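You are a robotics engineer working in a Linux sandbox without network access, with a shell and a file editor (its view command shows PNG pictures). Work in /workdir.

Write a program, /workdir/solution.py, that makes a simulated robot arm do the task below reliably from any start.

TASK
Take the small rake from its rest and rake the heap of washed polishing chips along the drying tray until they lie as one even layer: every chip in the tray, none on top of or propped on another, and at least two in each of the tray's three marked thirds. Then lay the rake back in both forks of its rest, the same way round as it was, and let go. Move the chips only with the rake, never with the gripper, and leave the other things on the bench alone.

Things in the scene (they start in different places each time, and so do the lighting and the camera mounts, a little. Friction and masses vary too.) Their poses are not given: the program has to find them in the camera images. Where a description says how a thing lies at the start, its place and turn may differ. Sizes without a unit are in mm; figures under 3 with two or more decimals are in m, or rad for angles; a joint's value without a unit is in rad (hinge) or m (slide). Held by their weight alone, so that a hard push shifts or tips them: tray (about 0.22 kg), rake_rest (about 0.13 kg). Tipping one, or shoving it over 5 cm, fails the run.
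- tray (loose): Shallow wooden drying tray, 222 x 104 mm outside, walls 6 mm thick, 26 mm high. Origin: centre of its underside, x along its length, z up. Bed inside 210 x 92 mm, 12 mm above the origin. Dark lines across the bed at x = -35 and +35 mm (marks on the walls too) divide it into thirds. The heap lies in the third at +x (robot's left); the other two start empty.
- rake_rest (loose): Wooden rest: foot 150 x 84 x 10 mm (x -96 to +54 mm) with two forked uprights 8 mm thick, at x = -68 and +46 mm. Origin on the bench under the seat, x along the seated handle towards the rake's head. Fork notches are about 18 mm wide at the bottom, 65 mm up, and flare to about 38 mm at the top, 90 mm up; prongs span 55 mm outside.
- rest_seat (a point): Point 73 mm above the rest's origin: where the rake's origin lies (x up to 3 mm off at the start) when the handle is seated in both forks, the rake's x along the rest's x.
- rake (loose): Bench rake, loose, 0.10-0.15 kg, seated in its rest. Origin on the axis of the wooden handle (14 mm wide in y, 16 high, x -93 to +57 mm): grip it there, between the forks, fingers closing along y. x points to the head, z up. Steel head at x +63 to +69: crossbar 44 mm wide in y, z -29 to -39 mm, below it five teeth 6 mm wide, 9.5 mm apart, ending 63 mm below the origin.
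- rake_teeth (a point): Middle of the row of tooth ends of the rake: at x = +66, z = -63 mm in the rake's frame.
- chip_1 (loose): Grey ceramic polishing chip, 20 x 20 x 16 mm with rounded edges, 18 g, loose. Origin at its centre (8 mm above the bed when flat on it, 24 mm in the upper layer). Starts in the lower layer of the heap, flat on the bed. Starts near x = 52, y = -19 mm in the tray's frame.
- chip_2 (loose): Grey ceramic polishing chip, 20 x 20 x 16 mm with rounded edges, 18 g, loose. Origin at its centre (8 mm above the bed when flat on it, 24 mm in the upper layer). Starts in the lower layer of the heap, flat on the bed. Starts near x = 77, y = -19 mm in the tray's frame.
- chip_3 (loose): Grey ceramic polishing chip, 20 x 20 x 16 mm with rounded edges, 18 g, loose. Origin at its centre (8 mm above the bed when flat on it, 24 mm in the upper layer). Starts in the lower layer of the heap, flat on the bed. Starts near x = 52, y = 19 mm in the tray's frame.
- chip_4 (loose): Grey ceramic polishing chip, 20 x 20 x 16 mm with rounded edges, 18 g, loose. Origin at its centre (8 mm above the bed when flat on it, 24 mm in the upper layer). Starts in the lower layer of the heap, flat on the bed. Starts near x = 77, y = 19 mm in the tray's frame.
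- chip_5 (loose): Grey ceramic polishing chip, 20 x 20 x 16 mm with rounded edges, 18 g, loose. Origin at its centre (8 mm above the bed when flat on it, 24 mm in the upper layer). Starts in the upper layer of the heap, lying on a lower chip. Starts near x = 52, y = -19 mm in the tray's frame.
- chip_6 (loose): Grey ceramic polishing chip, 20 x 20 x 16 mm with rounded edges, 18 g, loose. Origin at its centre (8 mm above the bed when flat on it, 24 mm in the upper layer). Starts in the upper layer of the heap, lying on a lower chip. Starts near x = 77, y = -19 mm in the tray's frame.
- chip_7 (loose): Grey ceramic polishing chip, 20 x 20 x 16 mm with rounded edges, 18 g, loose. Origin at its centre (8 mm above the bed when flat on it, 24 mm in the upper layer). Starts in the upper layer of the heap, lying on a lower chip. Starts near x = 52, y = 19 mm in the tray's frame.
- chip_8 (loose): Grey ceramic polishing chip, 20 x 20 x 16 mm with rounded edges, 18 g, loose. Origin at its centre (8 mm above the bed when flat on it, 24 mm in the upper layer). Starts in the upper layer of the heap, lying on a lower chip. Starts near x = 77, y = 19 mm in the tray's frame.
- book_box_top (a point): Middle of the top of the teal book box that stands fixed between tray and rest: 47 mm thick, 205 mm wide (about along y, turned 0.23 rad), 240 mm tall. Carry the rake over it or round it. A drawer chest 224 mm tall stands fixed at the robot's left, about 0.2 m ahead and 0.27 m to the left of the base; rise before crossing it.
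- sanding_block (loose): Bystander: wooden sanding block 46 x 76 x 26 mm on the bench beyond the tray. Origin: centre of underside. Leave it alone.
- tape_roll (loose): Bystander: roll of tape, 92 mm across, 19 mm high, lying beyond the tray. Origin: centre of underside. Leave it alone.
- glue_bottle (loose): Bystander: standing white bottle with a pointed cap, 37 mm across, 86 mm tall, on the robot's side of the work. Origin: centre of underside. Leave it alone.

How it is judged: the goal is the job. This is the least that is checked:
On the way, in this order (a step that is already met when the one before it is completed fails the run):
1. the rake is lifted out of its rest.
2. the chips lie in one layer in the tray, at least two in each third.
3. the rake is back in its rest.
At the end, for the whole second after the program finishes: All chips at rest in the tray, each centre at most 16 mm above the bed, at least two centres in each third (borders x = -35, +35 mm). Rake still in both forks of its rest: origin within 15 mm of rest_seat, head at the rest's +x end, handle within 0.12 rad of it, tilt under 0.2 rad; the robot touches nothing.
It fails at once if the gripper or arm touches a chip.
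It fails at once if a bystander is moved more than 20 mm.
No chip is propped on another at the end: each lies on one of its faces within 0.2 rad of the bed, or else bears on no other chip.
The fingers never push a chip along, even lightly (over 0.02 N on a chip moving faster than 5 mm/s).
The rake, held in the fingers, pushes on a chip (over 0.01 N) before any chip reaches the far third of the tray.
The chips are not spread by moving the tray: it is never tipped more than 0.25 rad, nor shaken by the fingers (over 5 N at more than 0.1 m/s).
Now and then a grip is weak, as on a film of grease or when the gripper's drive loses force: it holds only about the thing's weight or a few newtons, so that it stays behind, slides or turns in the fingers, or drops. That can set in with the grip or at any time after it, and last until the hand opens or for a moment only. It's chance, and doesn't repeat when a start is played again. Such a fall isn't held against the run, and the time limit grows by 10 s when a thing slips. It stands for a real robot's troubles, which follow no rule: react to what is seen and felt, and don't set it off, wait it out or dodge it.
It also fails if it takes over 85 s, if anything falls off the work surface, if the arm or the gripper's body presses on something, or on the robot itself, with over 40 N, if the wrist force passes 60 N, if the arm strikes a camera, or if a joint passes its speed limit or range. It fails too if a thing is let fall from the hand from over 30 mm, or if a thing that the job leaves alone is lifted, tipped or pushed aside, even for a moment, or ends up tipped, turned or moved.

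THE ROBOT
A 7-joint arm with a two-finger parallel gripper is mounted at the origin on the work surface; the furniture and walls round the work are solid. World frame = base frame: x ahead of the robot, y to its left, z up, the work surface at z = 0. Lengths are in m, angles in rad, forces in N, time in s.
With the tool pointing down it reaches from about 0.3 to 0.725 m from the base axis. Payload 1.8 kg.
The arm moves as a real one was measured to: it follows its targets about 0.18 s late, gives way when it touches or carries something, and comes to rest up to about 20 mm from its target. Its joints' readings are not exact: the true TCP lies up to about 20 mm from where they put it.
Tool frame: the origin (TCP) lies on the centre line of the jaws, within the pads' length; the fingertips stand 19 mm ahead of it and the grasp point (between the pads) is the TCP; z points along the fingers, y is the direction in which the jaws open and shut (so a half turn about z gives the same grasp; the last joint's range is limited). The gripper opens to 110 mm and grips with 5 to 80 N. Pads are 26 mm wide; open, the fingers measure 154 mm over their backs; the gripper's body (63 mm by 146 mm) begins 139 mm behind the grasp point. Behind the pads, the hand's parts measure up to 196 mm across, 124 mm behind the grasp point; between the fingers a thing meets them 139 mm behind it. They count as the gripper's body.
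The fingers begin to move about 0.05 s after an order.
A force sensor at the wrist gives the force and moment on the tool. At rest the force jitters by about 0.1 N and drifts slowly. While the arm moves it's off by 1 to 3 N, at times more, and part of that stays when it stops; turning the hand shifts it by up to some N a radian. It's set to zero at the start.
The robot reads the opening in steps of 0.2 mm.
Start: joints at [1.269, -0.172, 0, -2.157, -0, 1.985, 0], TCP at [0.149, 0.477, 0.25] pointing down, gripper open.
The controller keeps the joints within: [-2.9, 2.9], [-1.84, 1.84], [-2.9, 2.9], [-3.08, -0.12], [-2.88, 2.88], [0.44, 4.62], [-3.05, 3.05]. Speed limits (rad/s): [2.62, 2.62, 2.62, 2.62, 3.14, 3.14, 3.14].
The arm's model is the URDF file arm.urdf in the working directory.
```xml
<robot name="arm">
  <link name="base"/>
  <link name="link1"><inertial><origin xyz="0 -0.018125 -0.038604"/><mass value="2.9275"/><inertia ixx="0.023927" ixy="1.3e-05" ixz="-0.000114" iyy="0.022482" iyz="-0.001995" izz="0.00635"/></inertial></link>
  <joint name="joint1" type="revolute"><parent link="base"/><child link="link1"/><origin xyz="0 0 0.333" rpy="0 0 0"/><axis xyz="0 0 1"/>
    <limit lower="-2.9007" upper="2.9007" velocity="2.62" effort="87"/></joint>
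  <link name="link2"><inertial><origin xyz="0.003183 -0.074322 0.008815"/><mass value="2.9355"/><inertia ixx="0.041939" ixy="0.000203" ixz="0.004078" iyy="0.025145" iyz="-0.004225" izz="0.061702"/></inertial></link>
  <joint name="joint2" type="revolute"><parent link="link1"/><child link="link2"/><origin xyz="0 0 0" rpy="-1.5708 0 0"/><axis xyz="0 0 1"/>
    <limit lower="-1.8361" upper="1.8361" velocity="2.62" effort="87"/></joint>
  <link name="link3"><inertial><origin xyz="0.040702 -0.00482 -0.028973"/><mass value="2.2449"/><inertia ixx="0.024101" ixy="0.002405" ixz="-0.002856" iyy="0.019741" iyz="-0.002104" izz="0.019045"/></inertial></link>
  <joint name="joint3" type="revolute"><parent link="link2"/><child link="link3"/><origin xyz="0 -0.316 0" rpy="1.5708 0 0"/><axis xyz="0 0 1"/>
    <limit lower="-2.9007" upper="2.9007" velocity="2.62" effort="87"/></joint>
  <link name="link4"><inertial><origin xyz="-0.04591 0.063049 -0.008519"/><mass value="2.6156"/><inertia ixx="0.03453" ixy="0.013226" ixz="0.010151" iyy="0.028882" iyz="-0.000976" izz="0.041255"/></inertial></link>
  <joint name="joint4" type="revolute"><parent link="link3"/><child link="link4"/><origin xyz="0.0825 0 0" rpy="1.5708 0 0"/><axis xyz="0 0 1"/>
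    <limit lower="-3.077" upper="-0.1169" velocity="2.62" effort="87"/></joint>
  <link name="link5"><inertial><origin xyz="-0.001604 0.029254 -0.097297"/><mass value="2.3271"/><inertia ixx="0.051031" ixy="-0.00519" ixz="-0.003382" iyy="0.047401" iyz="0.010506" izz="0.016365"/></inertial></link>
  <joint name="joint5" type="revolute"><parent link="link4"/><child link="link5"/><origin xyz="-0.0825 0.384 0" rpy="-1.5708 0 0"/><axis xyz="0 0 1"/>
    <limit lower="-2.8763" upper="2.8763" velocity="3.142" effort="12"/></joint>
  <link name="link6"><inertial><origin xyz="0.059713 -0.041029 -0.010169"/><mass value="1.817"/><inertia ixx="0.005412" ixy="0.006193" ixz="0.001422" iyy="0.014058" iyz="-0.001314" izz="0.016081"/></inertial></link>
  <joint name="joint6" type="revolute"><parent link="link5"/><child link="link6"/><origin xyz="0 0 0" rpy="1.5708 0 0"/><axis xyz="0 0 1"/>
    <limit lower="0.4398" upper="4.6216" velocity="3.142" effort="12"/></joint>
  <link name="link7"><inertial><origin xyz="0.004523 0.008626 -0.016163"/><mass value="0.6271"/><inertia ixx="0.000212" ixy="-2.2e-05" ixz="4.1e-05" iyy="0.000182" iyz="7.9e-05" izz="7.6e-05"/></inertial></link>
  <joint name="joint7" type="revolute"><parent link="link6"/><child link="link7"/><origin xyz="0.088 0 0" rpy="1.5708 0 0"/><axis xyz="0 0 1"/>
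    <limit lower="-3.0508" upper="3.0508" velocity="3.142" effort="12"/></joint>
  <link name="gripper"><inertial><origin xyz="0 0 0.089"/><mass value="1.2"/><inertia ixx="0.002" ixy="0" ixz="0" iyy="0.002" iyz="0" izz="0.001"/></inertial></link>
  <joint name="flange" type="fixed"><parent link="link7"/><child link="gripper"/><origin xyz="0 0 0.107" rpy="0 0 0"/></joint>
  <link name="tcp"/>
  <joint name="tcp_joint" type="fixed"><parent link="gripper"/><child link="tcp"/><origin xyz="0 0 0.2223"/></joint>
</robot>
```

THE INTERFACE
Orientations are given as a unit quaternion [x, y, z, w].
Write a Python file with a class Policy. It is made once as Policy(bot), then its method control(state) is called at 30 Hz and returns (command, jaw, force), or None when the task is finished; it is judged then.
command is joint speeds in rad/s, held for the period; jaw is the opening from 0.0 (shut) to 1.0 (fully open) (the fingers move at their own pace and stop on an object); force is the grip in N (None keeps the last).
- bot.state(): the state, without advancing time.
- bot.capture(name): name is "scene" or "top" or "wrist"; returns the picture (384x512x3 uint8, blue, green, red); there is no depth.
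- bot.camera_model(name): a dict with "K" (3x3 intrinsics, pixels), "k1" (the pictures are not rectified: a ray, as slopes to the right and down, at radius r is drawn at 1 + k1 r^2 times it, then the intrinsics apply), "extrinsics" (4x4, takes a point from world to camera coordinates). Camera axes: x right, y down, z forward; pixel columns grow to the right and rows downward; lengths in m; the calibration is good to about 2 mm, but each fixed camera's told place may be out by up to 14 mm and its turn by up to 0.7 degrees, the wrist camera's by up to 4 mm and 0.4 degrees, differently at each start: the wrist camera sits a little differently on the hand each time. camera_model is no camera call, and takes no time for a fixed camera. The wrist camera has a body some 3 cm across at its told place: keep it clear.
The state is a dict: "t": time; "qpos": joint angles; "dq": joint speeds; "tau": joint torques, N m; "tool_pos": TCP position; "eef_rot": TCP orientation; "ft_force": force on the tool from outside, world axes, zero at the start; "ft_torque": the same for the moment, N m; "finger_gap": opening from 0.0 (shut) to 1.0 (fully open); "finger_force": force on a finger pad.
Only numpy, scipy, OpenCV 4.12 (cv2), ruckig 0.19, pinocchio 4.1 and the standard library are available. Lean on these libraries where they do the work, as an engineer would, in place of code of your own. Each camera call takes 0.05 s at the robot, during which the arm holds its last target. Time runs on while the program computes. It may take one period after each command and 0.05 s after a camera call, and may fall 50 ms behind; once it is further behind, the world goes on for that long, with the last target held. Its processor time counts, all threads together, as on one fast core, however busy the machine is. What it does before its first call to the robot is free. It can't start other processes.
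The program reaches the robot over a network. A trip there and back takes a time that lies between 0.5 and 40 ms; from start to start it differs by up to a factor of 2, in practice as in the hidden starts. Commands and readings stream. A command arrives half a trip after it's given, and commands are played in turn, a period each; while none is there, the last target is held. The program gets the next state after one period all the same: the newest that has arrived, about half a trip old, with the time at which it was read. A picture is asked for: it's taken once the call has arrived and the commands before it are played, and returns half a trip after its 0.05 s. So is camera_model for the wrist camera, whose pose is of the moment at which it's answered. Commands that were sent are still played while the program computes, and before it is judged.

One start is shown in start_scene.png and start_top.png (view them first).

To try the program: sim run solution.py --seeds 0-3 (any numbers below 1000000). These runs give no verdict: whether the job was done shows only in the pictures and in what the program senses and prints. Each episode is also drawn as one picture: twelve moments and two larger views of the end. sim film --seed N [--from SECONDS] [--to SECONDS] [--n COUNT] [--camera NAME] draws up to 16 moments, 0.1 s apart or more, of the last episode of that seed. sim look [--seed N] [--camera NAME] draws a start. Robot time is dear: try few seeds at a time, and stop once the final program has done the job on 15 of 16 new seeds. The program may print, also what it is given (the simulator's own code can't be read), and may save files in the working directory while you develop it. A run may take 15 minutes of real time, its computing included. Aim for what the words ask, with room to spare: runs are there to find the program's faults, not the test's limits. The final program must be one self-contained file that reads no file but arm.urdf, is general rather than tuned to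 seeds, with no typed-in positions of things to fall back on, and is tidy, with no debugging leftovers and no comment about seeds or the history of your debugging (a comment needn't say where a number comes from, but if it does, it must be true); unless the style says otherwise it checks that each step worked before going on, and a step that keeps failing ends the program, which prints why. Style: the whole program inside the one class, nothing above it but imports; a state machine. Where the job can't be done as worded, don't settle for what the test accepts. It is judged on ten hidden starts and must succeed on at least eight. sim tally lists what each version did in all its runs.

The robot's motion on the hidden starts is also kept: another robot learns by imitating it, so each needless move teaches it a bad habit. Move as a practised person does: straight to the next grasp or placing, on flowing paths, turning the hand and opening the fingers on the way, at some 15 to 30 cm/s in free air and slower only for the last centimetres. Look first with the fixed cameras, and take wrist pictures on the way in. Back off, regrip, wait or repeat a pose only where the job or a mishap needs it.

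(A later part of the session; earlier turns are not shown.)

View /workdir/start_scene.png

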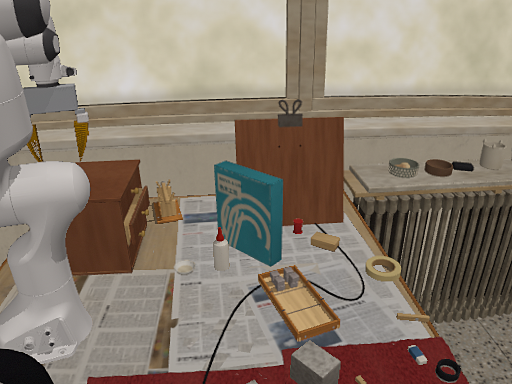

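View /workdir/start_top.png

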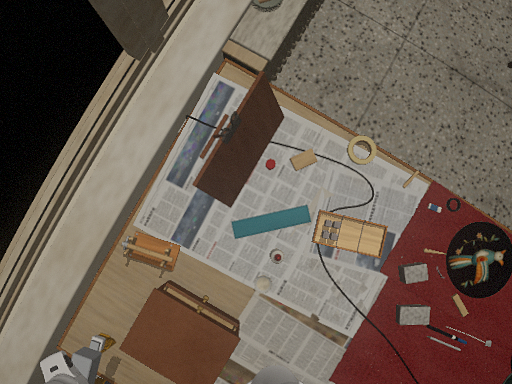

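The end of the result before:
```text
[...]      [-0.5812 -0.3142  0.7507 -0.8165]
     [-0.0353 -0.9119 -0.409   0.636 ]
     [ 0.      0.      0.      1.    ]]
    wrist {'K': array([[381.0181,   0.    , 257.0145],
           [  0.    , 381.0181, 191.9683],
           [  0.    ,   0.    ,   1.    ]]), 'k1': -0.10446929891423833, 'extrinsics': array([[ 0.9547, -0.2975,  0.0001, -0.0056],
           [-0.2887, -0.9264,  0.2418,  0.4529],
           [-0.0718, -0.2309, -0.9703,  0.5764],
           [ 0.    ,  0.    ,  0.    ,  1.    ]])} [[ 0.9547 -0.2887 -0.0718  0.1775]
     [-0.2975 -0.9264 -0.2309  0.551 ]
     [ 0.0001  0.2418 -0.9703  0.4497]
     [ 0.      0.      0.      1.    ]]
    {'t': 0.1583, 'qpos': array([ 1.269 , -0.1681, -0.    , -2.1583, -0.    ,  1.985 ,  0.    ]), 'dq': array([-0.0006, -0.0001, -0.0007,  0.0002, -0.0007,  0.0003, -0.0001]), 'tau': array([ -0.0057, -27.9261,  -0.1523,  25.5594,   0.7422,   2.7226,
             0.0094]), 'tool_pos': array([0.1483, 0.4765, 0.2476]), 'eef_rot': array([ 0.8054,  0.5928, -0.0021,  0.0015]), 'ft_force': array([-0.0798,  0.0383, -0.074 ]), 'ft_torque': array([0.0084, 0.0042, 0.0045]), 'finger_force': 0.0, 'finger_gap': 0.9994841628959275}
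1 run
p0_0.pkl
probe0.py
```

```bash
cd /workdir; for s in $(seq 7 24); do sim look --seed $s --camera top >/dev/null; done; ls pics | wc -l; cat > dev/o.py <<'E'
import pickle,cv2,numpy as np
d=pickle.load(open('dev/p0_0.pkl','rb')); m=d['top'][1]
def proj(P,m):
    c=P@m['extrinsics'][:3,:3].T+m['extrinsics'][:3,3]; s=c[...,:2]/c[...,2:]
    s=s*(1+m['k1']*(s**2).sum(-1,keepdims=True)); return s*m['K'][0,0]+m['K'][:2,2]
X,Y=np.meshgrid(np.arange(.75,.25,-.002),np.arange(.6,-.45,-.002),indexing='ij')
uv=proj(np.dstack([X,Y,X*0+.015]),m).astype('f4')
ims=[cv2.remap(cv2.imread(f'pics/look_{i}.png'),uv,None,cv2.INTER_CUBIC) for i in list(range(1,7))+list(range(9,27))]
cv2.imwrite('/tmp/a.png',np.vstack([np.hstack(ims[i:i+4]) for i in range(0,24,4)]))
E
python dev/o.py
```

View /tmp/a.png

```text
26
```

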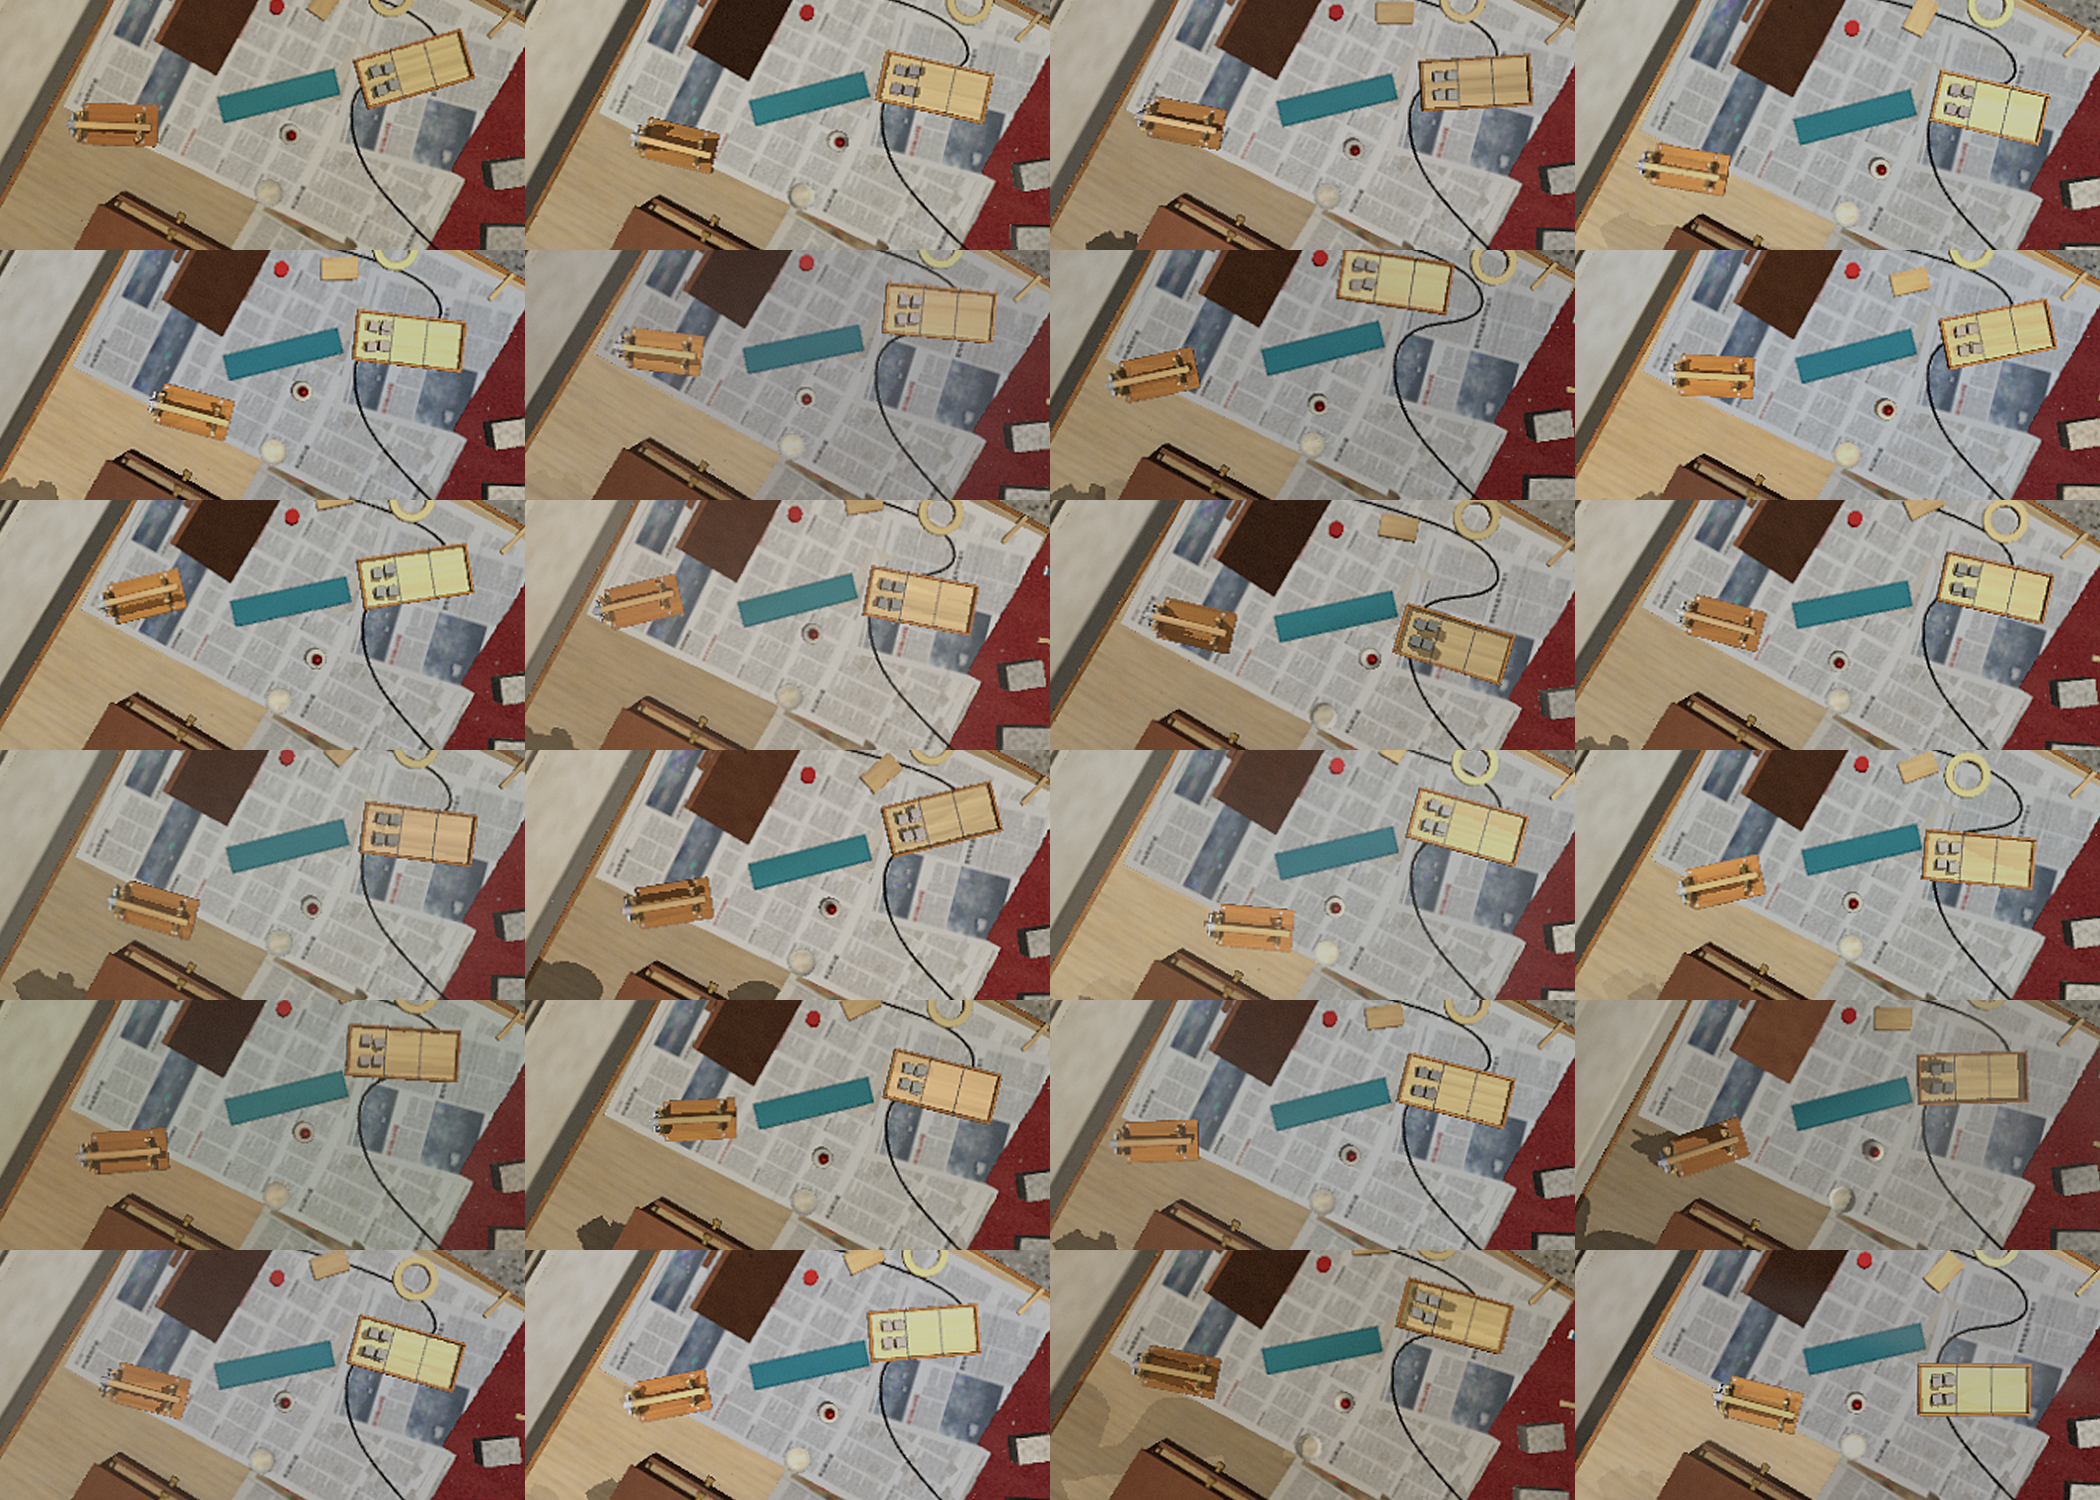

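```bash
cd /workdir; mkdir -p dev/top; for i in 1 2 3 4 5 6; do cp pics/look_$i.png dev/top/$i.png; done; for s in $(seq 7 24); do cp pics/look_$((s+2)).png dev/top/$s.png; done; time (for s in $(seq 25 70); do f=$(sim look --seed $s --camera top | awk '{print $2}'); cp $f dev/top/$s.png; done); cat >> dev/o.py <<'E'
rows=[]
for i in (2,7,11,20,23,6):
    im=cv2.remap(cv2.imread(f'dev/top/{i}.png'),uv,None,cv2.INTER_CUBIC); f=im.astype('f4')+4; s=f.sum(2)
    a=(f[...,2]-f[...,0])/s; b=(f[...,2]-f[...,1])/s
    rows.append(np.hstack([im]+[cv2.cvtColor(np.clip(v,0,255).astype('u1'),8) for v in (a*600+30,b*1000+30)]))
cv2.imwrite('/tmp/a.png',np.vstack(rows))
E
python dev/o.py
```

View /tmp/a.png

```text

real	1m52.428s
user	0m1.413s
sys	0m0.391s
```

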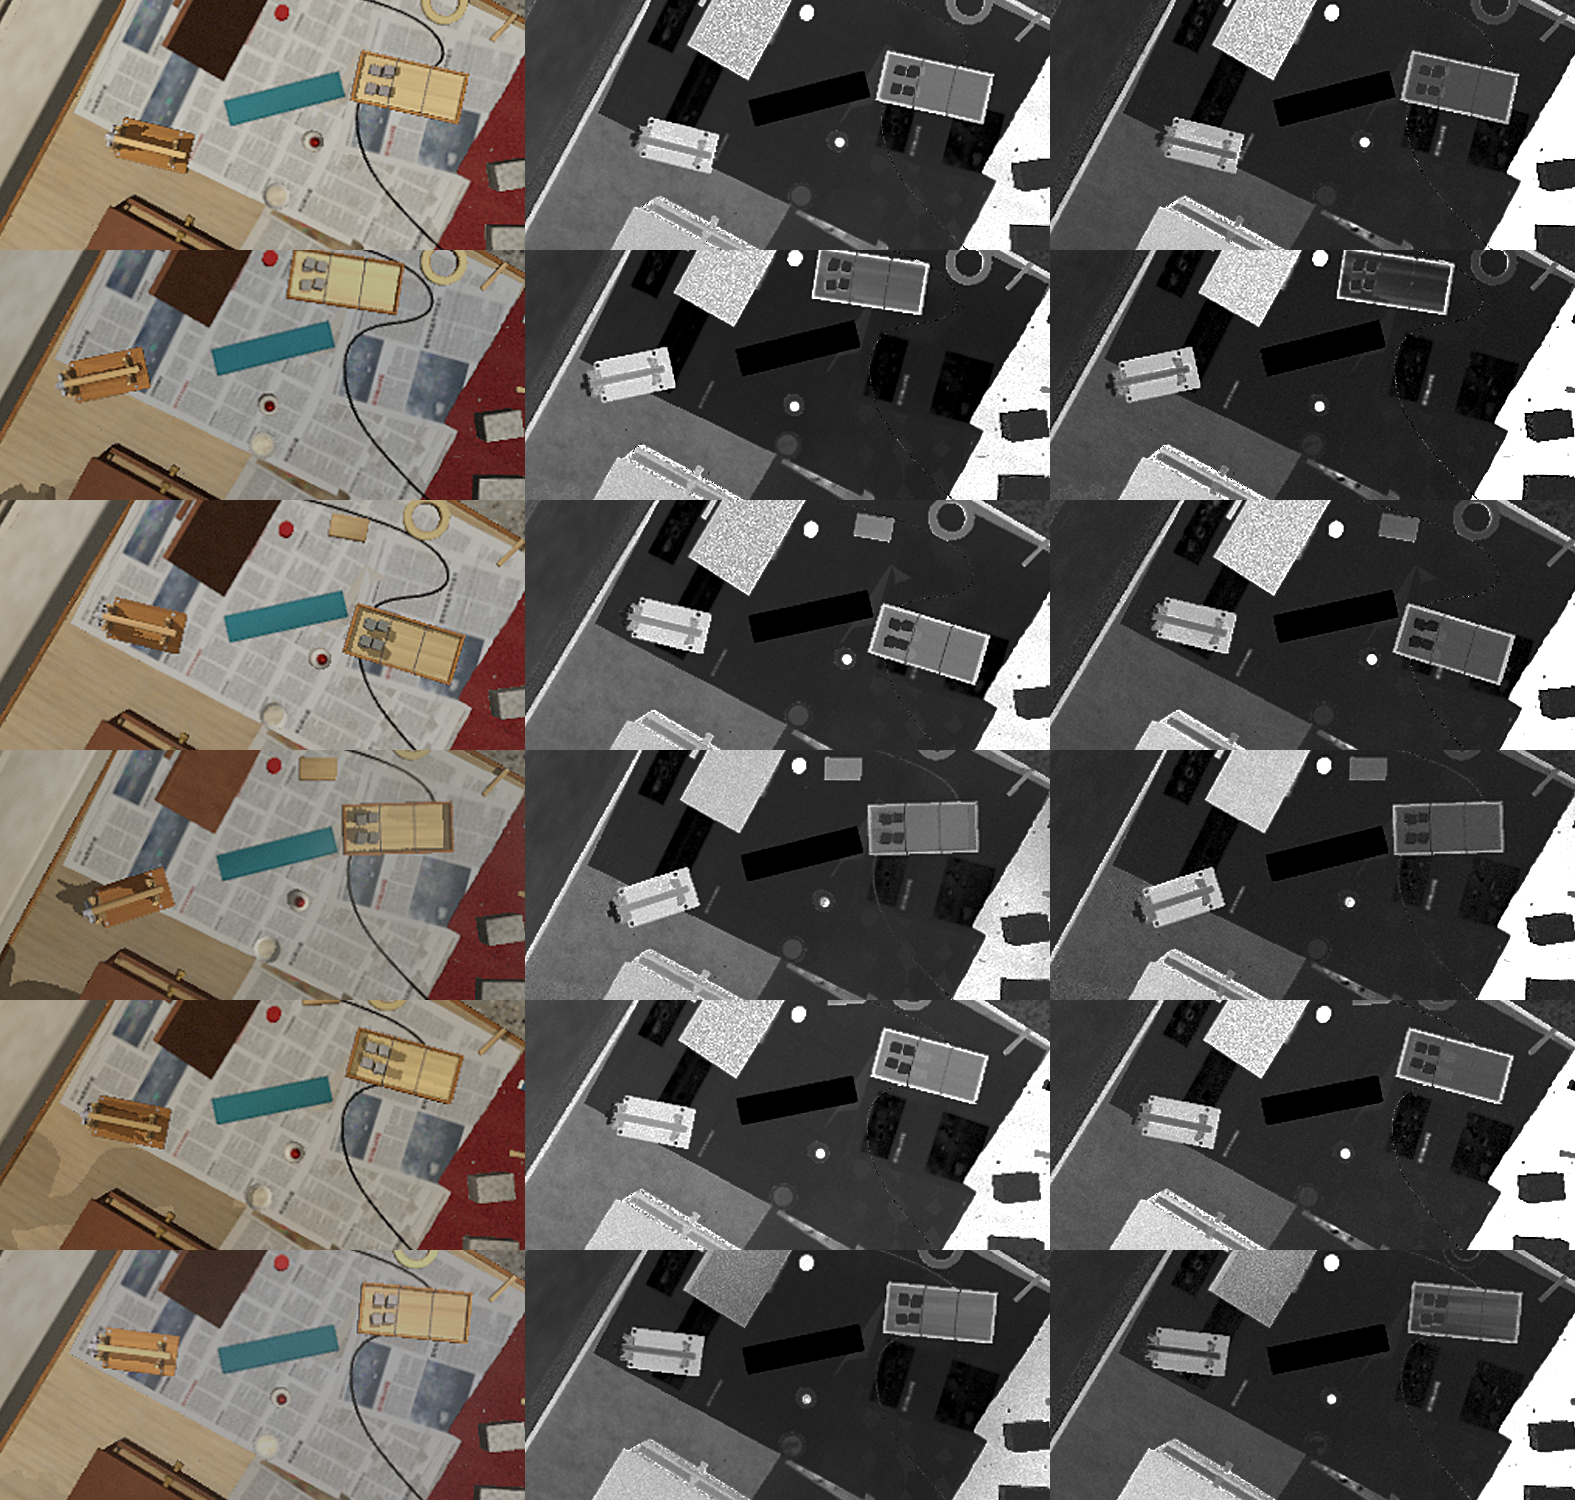

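```bash
cd /workdir; cat > dev/c.py <<'E'
import pickle,cv2,numpy as np,time
d=pickle.load(open('dev/p0_0.pkl','rb')); m=d['top'][1]
def proj(P,m):
    c=P@m['extrinsics'][:3,:3].T+m['extrinsics'][:3,3]; s=c[...,:2]/c[...,2:]
    s=s*(1+m['k1']*(s**2).sum(-1,keepdims=True)); return s*m['K'][0,0]+m['K'][:2,2]
def warmth(im):
    f=im.astype('f4')+4; return (f[...,2]-f[...,0])/f.sum(2)
def find(w,z,rects,half,step=.004,span=np.pi):
    xs=np.arange(.15,.9,step); ys=np.arange(-.6,.75,step)
    X,Y=np.meshgrid(xs,ys,indexing='ij')
    o=cv2.remap(w,proj(np.dstack([X,Y,X*0+z]),m).astype('f4'),None,cv2.INTER_LINEAR)
    n=int(np.hypot(*half)/step)+1; g=np.arange(-n,n+1)*step; U,V=np.meshgrid(g,g,indexing='ij')
    best=(-1,)
    for a in np.arange(0,span,.06):
        u=U*np.cos(a)+V*np.sin(a); v=-U*np.sin(a)+V*np.cos(a)
        t=np.zeros_like(u)
        for x0,x1,hy,val in rects:
            c=np.clip((np.minimum(u-x0,x1-u))/step+.5,0,1)*np.clip((hy-abs(v))/step+.5,0,1); t+=c*(val-t)
        k=((abs(u)<half[0])&(abs(v)<half[1])).astype('f4')
        r=np.nan_to_num(cv2.matchTemplate(o,t.astype('f4'),cv2.TM_CCOEFF_NORMED,mask=k),posinf=0)
        i,j=np.unravel_index(r.argmax(),r.shape)
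        if r[i,j]>best[0]: best=(r[i,j],xs[i+n],ys[j+n],a)
    return np.array(best)
np.set_printoptions(precision=3,suppress=True,linewidth=200)
out=[]
for s in range(1,71):
    w=warmth(cv2.imread(f'dev/top/{s}.png')); t0=time.process_time()
    a=find(w,.02,[(-.111,.111,.052,1),(-.105,.105,.046,.6)],(.125,.066))
    b=find(w,.01,[(-.075,.075,.042,1),(-.075,.075,.007,.6)],(.09,.057))
    c=find(np.clip(-w,0,1),.24,[(-.1025,.1025,.0235,1)],(.118,.04))
    print(s,a,b,c,round(time.process_time()-t0,2)); out.append(np.r_[a,b,c])
np.save('dev/layouts.npy',out)
E
python dev/c.py
```

```text
1 [ 0.787  0.614 -0.228  1.86 ] [0.843 0.502 0.36  1.56 ] [0.963 0.554 0.048 1.8  ] 1.43
2 [ 0.756  0.578 -0.216  1.38 ] [0.845 0.458 0.292 1.32 ] [0.943 0.55  0.04  1.8  ] 1.39
3 [ 0.81   0.586 -0.248  1.62 ] [0.835 0.502 0.328 1.38 ] [0.956 0.546 0.036 1.8  ] 1.38
4 [ 0.724  0.534 -0.228  1.32 ] [0.775 0.41  0.372 1.38 ] [0.97  0.518 0.048 1.8  ] 1.4
5 [ 0.766  0.57  -0.216  1.44 ] [0.836 0.426 0.212 1.32 ] [0.937 0.538 0.044 1.8  ] 1.36
6 [ 0.803  0.626 -0.228  1.5  ] [0.895 0.546 0.32  1.44 ] [0.937 0.55  0.048 1.8  ] 1.36
7 [ 0.694  0.69  -0.088  1.44 ] [0.85  0.502 0.384 1.8  ] [0.978 0.55  0.06  1.8  ] 1.39
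8 [ 0.816  0.582 -0.244  1.74 ] [0.878 0.498 0.32  1.5  ] [0.947 0.538 0.044 1.8  ] 1.4
9 [ 0.761  0.598 -0.228  1.74 ] [0.895 0.558 0.308 1.8  ] [0.944 0.546 0.028 1.8  ] 1.4
10 [ 0.812  0.55  -0.188  1.38 ] [0.853 0.546 0.364 1.8  ] [0.94  0.546 0.06  1.8  ] 1.42
11 [ 0.802  0.462 -0.208  1.26 ] [0.895 0.498 0.308 1.32 ] [0.958 0.518 0.04  1.8  ] 1.42
12 [ 0.733  0.574 -0.24   1.32 ] [0.864 0.506 0.304 1.32 ] [0.931 0.538 0.052 1.74 ] 1.41
13 [ 0.868  0.582 -0.236  1.44 ] [0.821 0.43  0.284 1.26 ] [0.972 0.554 0.036 1.8  ] 1.45
14 [ 0.751  0.614 -0.232  1.8  ] [0.854 0.446 0.304 1.74 ] [0.967 0.526 0.04  1.8  ] 1.46
15 [ 0.757  0.598 -0.232  1.32 ] [0.841 0.394 0.192 1.5  ] [0.989 0.542 0.036 1.8  ] 1.45
16 [ 0.766  0.534 -0.208  1.5  ] [0.877 0.486 0.3   1.8  ] [0.943 0.546 0.036 1.8  ] 1.41
17 [ 0.844  0.642 -0.204  1.5  ] [0.748 0.446 0.344 1.68 ] [0.978 0.55  0.036 1.8  ] 1.4
18 [ 0.842  0.578 -0.232  1.32 ] [0.887 0.51  0.252 1.62 ] [0.958 0.542 0.032 1.8  ] 1.42
19 [ 0.848  0.57  -0.212  1.32 ] [0.803 0.47  0.38  1.62 ] [0.938 0.542 0.044 1.8  ] 1.4
20 [ 0.844  0.594 -0.196  1.62 ] [0.847 0.454 0.336 1.86 ] [0.936 0.542 0.052 1.8  ] 1.38
21 [ 0.741  0.546 -0.212  1.32 ] [0.849 0.47  0.3   1.32 ] [0.942 0.522 0.056 1.8  ] 1.41
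22 [ 0.711  0.586 -0.196  1.62 ] [0.862 0.458 0.308 1.74 ] [0.95  0.522 0.04  1.8  ] 1.41
23 [ 0.809  0.618 -0.208  1.32 ] [0.88  0.506 0.34  1.38 ] [0.929 0.546 0.06  1.74 ] 1.4
24 [ 0.746  0.47  -0.196  1.56 ] [0.836 0.442 0.228 1.32 ] [0.924 0.55  0.032 1.8  ] 1.39
25 [ 0.764  0.446 -0.152  1.38 ] [0.814 0.458 0.316 1.32 ] [0.948 0.546 0.056 1.8  ] 1.37
26 [ 0.779  0.522 -0.212  1.68 ] [0.806 0.442 0.348 1.38 ] [0.965 0.534 0.048 1.8  ] 1.4
27 [ 0.797  0.59  -0.196  1.44 ] [0.833 0.458 0.316 1.38 ] [0.925 0.554 0.056 1.8  ] 1.36
28 [ 0.79   0.678 -0.104  1.32 ] [0.846 0.494 0.396 1.86 ] [0.963 0.542 0.06  1.8  ] 1.35
29 [ 0.803  0.57  -0.224  1.44 ] [0.855 0.466 0.348 1.5  ] [0.952 0.522 0.04  1.8  ] 1.36
30 [ 0.842  0.578 -0.256  1.62 ] [0.809 0.458 0.38  1.32 ] [0.931 0.554 0.036 1.8  ] 1.34
31 [ 0.811  0.578 -0.2    1.56 ] [0.868 0.518 0.352 1.38 ] [0.954 0.546 0.048 1.8  ] 1.35
32 [ 0.737  0.578 -0.24   1.44 ] [0.867 0.45  0.268 1.68 ] [0.969 0.534 0.052 1.8  ] 1.34
33 [ 0.744  0.562 -0.232  1.44 ] [0.863 0.438 0.292 1.62 ] [0.969 0.518 0.032 1.8  ] 1.35
34 [ 0.838  0.566 -0.228  1.68 ] [0.79  0.438 0.38  1.86 ] [0.959 0.55  0.044 1.8  ] 1.34
35 [ 0.842  0.458 -0.176  1.86 ] [0.801 0.454 0.324 1.8  ] [0.967 0.534 0.048 1.8  ] 1.38
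36 [ 0.843  0.614 -0.256  1.5  ] [0.841 0.482 0.328 1.8  ] [0.96  0.53  0.028 1.8  ] 1.38
37 [ 0.819  0.534 -0.22   1.68 ] [0.817 0.442 0.336 1.32 ] [0.947 0.526 0.04  1.8  ] 1.37
38 [ 0.746  0.538 -0.236  1.62 ] [0.829 0.422 0.304 1.56 ] [0.985 0.526 0.036 1.8  ] 1.38
39 [ 0.82   0.618 -0.228  1.44 ] [0.895 0.518 0.26  1.44 ] [0.942 0.55  0.032 1.8  ] 1.37
40 [ 0.762  0.578 -0.264  1.26 ] [0.843 0.442 0.24  1.44 ] [0.947 0.534 0.028 1.74 ] 1.37
41 [ 0.841  0.522 -0.22   1.74 ] [0.821 0.406 0.384 1.62 ] [0.972 0.522 0.044 1.8  ] 1.38
42 [ 0.809  0.606 -0.2    1.68 ] [0.839 0.47  0.328 1.74 ] [0.961 0.522 0.052 1.74 ] 1.39
43 [ 0.84   0.61  -0.248  1.8  ] [0.883 0.53  0.336 1.44 ] [0.954 0.546 0.04  1.8  ] 1.38
44 [ 0.859  0.474 -0.2    1.86 ] [0.784 0.43  0.344 1.44 ] [0.956 0.538 0.032 1.8  ] 1.36
45 [ 0.786  0.598 -0.22   1.74 ] [0.875 0.45  0.288 1.62 ] [0.957 0.526 0.048 1.8  ] 1.35
46 [ 0.768  0.578 -0.232  1.68 ] [0.874 0.554 0.312 1.74 ] [0.947 0.554 0.028 1.8  ] 1.37
47 [ 0.653  0.626 -0.244  1.38 ] [0.857 0.474 0.284 1.8  ] [0.957 0.546 0.032 1.8  ] 1.38
48 [ 0.773  0.61  -0.2    1.68 ] [0.872 0.466 0.332 1.62 ] [0.942 0.526 0.04  1.8  ] 1.34
49 [ 0.845  0.594 -0.216  1.62 ] [0.89  0.558 0.284 1.86 ] [0.956 0.534 0.032 1.74 ] 1.33
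50 [ 0.79   0.646 -0.22   1.86 ] [0.846 0.45  0.288 1.56 ] [0.931 0.534 0.036 1.8  ] 1.35
51 [ 0.735  0.662 -0.22   1.38 ] [0.835 0.466 0.36  1.68 ] [0.946 0.55  0.06  1.8  ] 1.36
52 [ 0.807  0.582 -0.212  1.26 ] [0.851 0.482 0.3   1.32 ] [0.953 0.538 0.044 1.8  ] 1.4
53 [ 0.766  0.538 -0.236  1.8  ] [0.894 0.542 0.256 1.68 ] [0.94  0.542 0.028 1.8  ] 1.39
54 [ 0.843  0.558 -0.204  1.62 ] [0.816 0.434 0.34  1.32 ] [0.954 0.538 0.044 1.8  ] 1.38
55 [ 0.837  0.606 -0.224  1.44 ] [0.878 0.526 0.32  1.86 ] [0.964 0.542 0.056 1.8  ] 1.38
56 [ 0.821  0.534 -0.208  1.74 ] [0.839 0.45  0.348 1.5  ] [0.943 0.534 0.052 1.8  ] 1.41
57 [ 0.72   0.522 -0.24   1.5  ] [0.879 0.502 0.304 1.68 ] [0.974 0.526 0.028 1.8  ] 1.39
58 [ 0.866  0.586 -0.216  1.38 ] [0.841 0.402 0.212 1.32 ] [0.952 0.542 0.064 1.8  ] 1.34
59 [ 0.755  0.586 -0.188  1.5  ] [0.891 0.474 0.304 1.86 ] [0.953 0.526 0.056 1.8  ] 1.36
60 [ 0.832  0.47  -0.192  1.86 ] [0.844 0.482 0.288 1.86 ] [0.965 0.542 0.032 1.8  ] 1.37
61 [ 0.708  0.63  -0.212  1.74 ] [0.892 0.526 0.28  1.86 ] [0.975 0.55  0.028 1.8  ] 1.41
62 [ 0.772  0.554 -0.216  1.44 ] [0.859 0.458 0.32  1.8  ] [0.974 0.526 0.044 1.8  ] 1.39
63 [ 0.846  0.574 -0.236  1.56 ] [0.839 0.43  0.26  1.44 ] [0.956 0.534 0.028 1.8  ] 1.38
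64 [0.653 0.682 0.128 2.64 ] [0.9   0.526 0.304 1.62 ] [0.971 0.518 0.028 1.8  ] 1.36
65 [ 0.783  0.638 -0.212  1.44 ] [0.802 0.426 0.368 1.32 ] [0.946 0.534 0.052 1.8  ] 1.41
66 [ 0.792  0.578 -0.204  1.62 ] [0.826 0.43  0.276 1.56 ] [0.953 0.538 0.04  1.8  ] 1.44
67 [ 0.817  0.59  -0.24   1.44 ] [0.862 0.506 0.268 1.44 ] [0.945 0.534 0.028 1.8  ] 1.38
68 [ 0.85   0.426 -0.14   1.62 ] [0.858 0.462 0.264 1.56 ] [0.942 0.518 0.052 1.8  ] 1.39
69 [ 0.789  0.618 -0.216  1.74 ] [0.87  0.486 0.276 1.56 ] [0.955 0.53  0.056 1.8  ] 1.32
70 [ 0.82   0.558 -0.216  1.86 ] [0.835 0.462 0.332 1.26 ] [0.963 0.542 0.064 1.8  ] 1.35
```

```bash
cd /workdir; python -c "
import cv2,pickle,numpy as np
d=pickle.load(open('dev/p0_0.pkl','rb'))
def grid(im,x0,y0,x1,y1,s):
    o=cv2.resize(im[y0:y1,x0:x1],None,fx=s,fy=s,interpolation=cv2.INTER_CUBIC)
    o=np.clip(o*1.3,0,255).astype('u1')
    for x in range(x0,x1,20): cv2.line(o,((x-x0)*s+s//2,0),((x-x0)*s+s//2,2000),(0,255,0),1); cv2.putText(o,str(x),((x-x0)*s+4,12),0,.45,(0,0,255))
    for y in range(y0,y1,20): cv2.line(o,(0,(y-y0)*s+s//2),(2000,(y-y0)*s+s//2),(0,255,0),1); cv2.putText(o,str(y),(0,(y-y0)*s+14),0,.45,(0,0,255))
    return o
cv2.imwrite('/tmp/a.png',grid(d['top'][0],40,60,340,384,4))
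cv2.imwrite('/tmp/b.png',grid(d['scene'][0],0,0,360,300,4))
"
```

View /tmp/a.png

View /tmp/b.png

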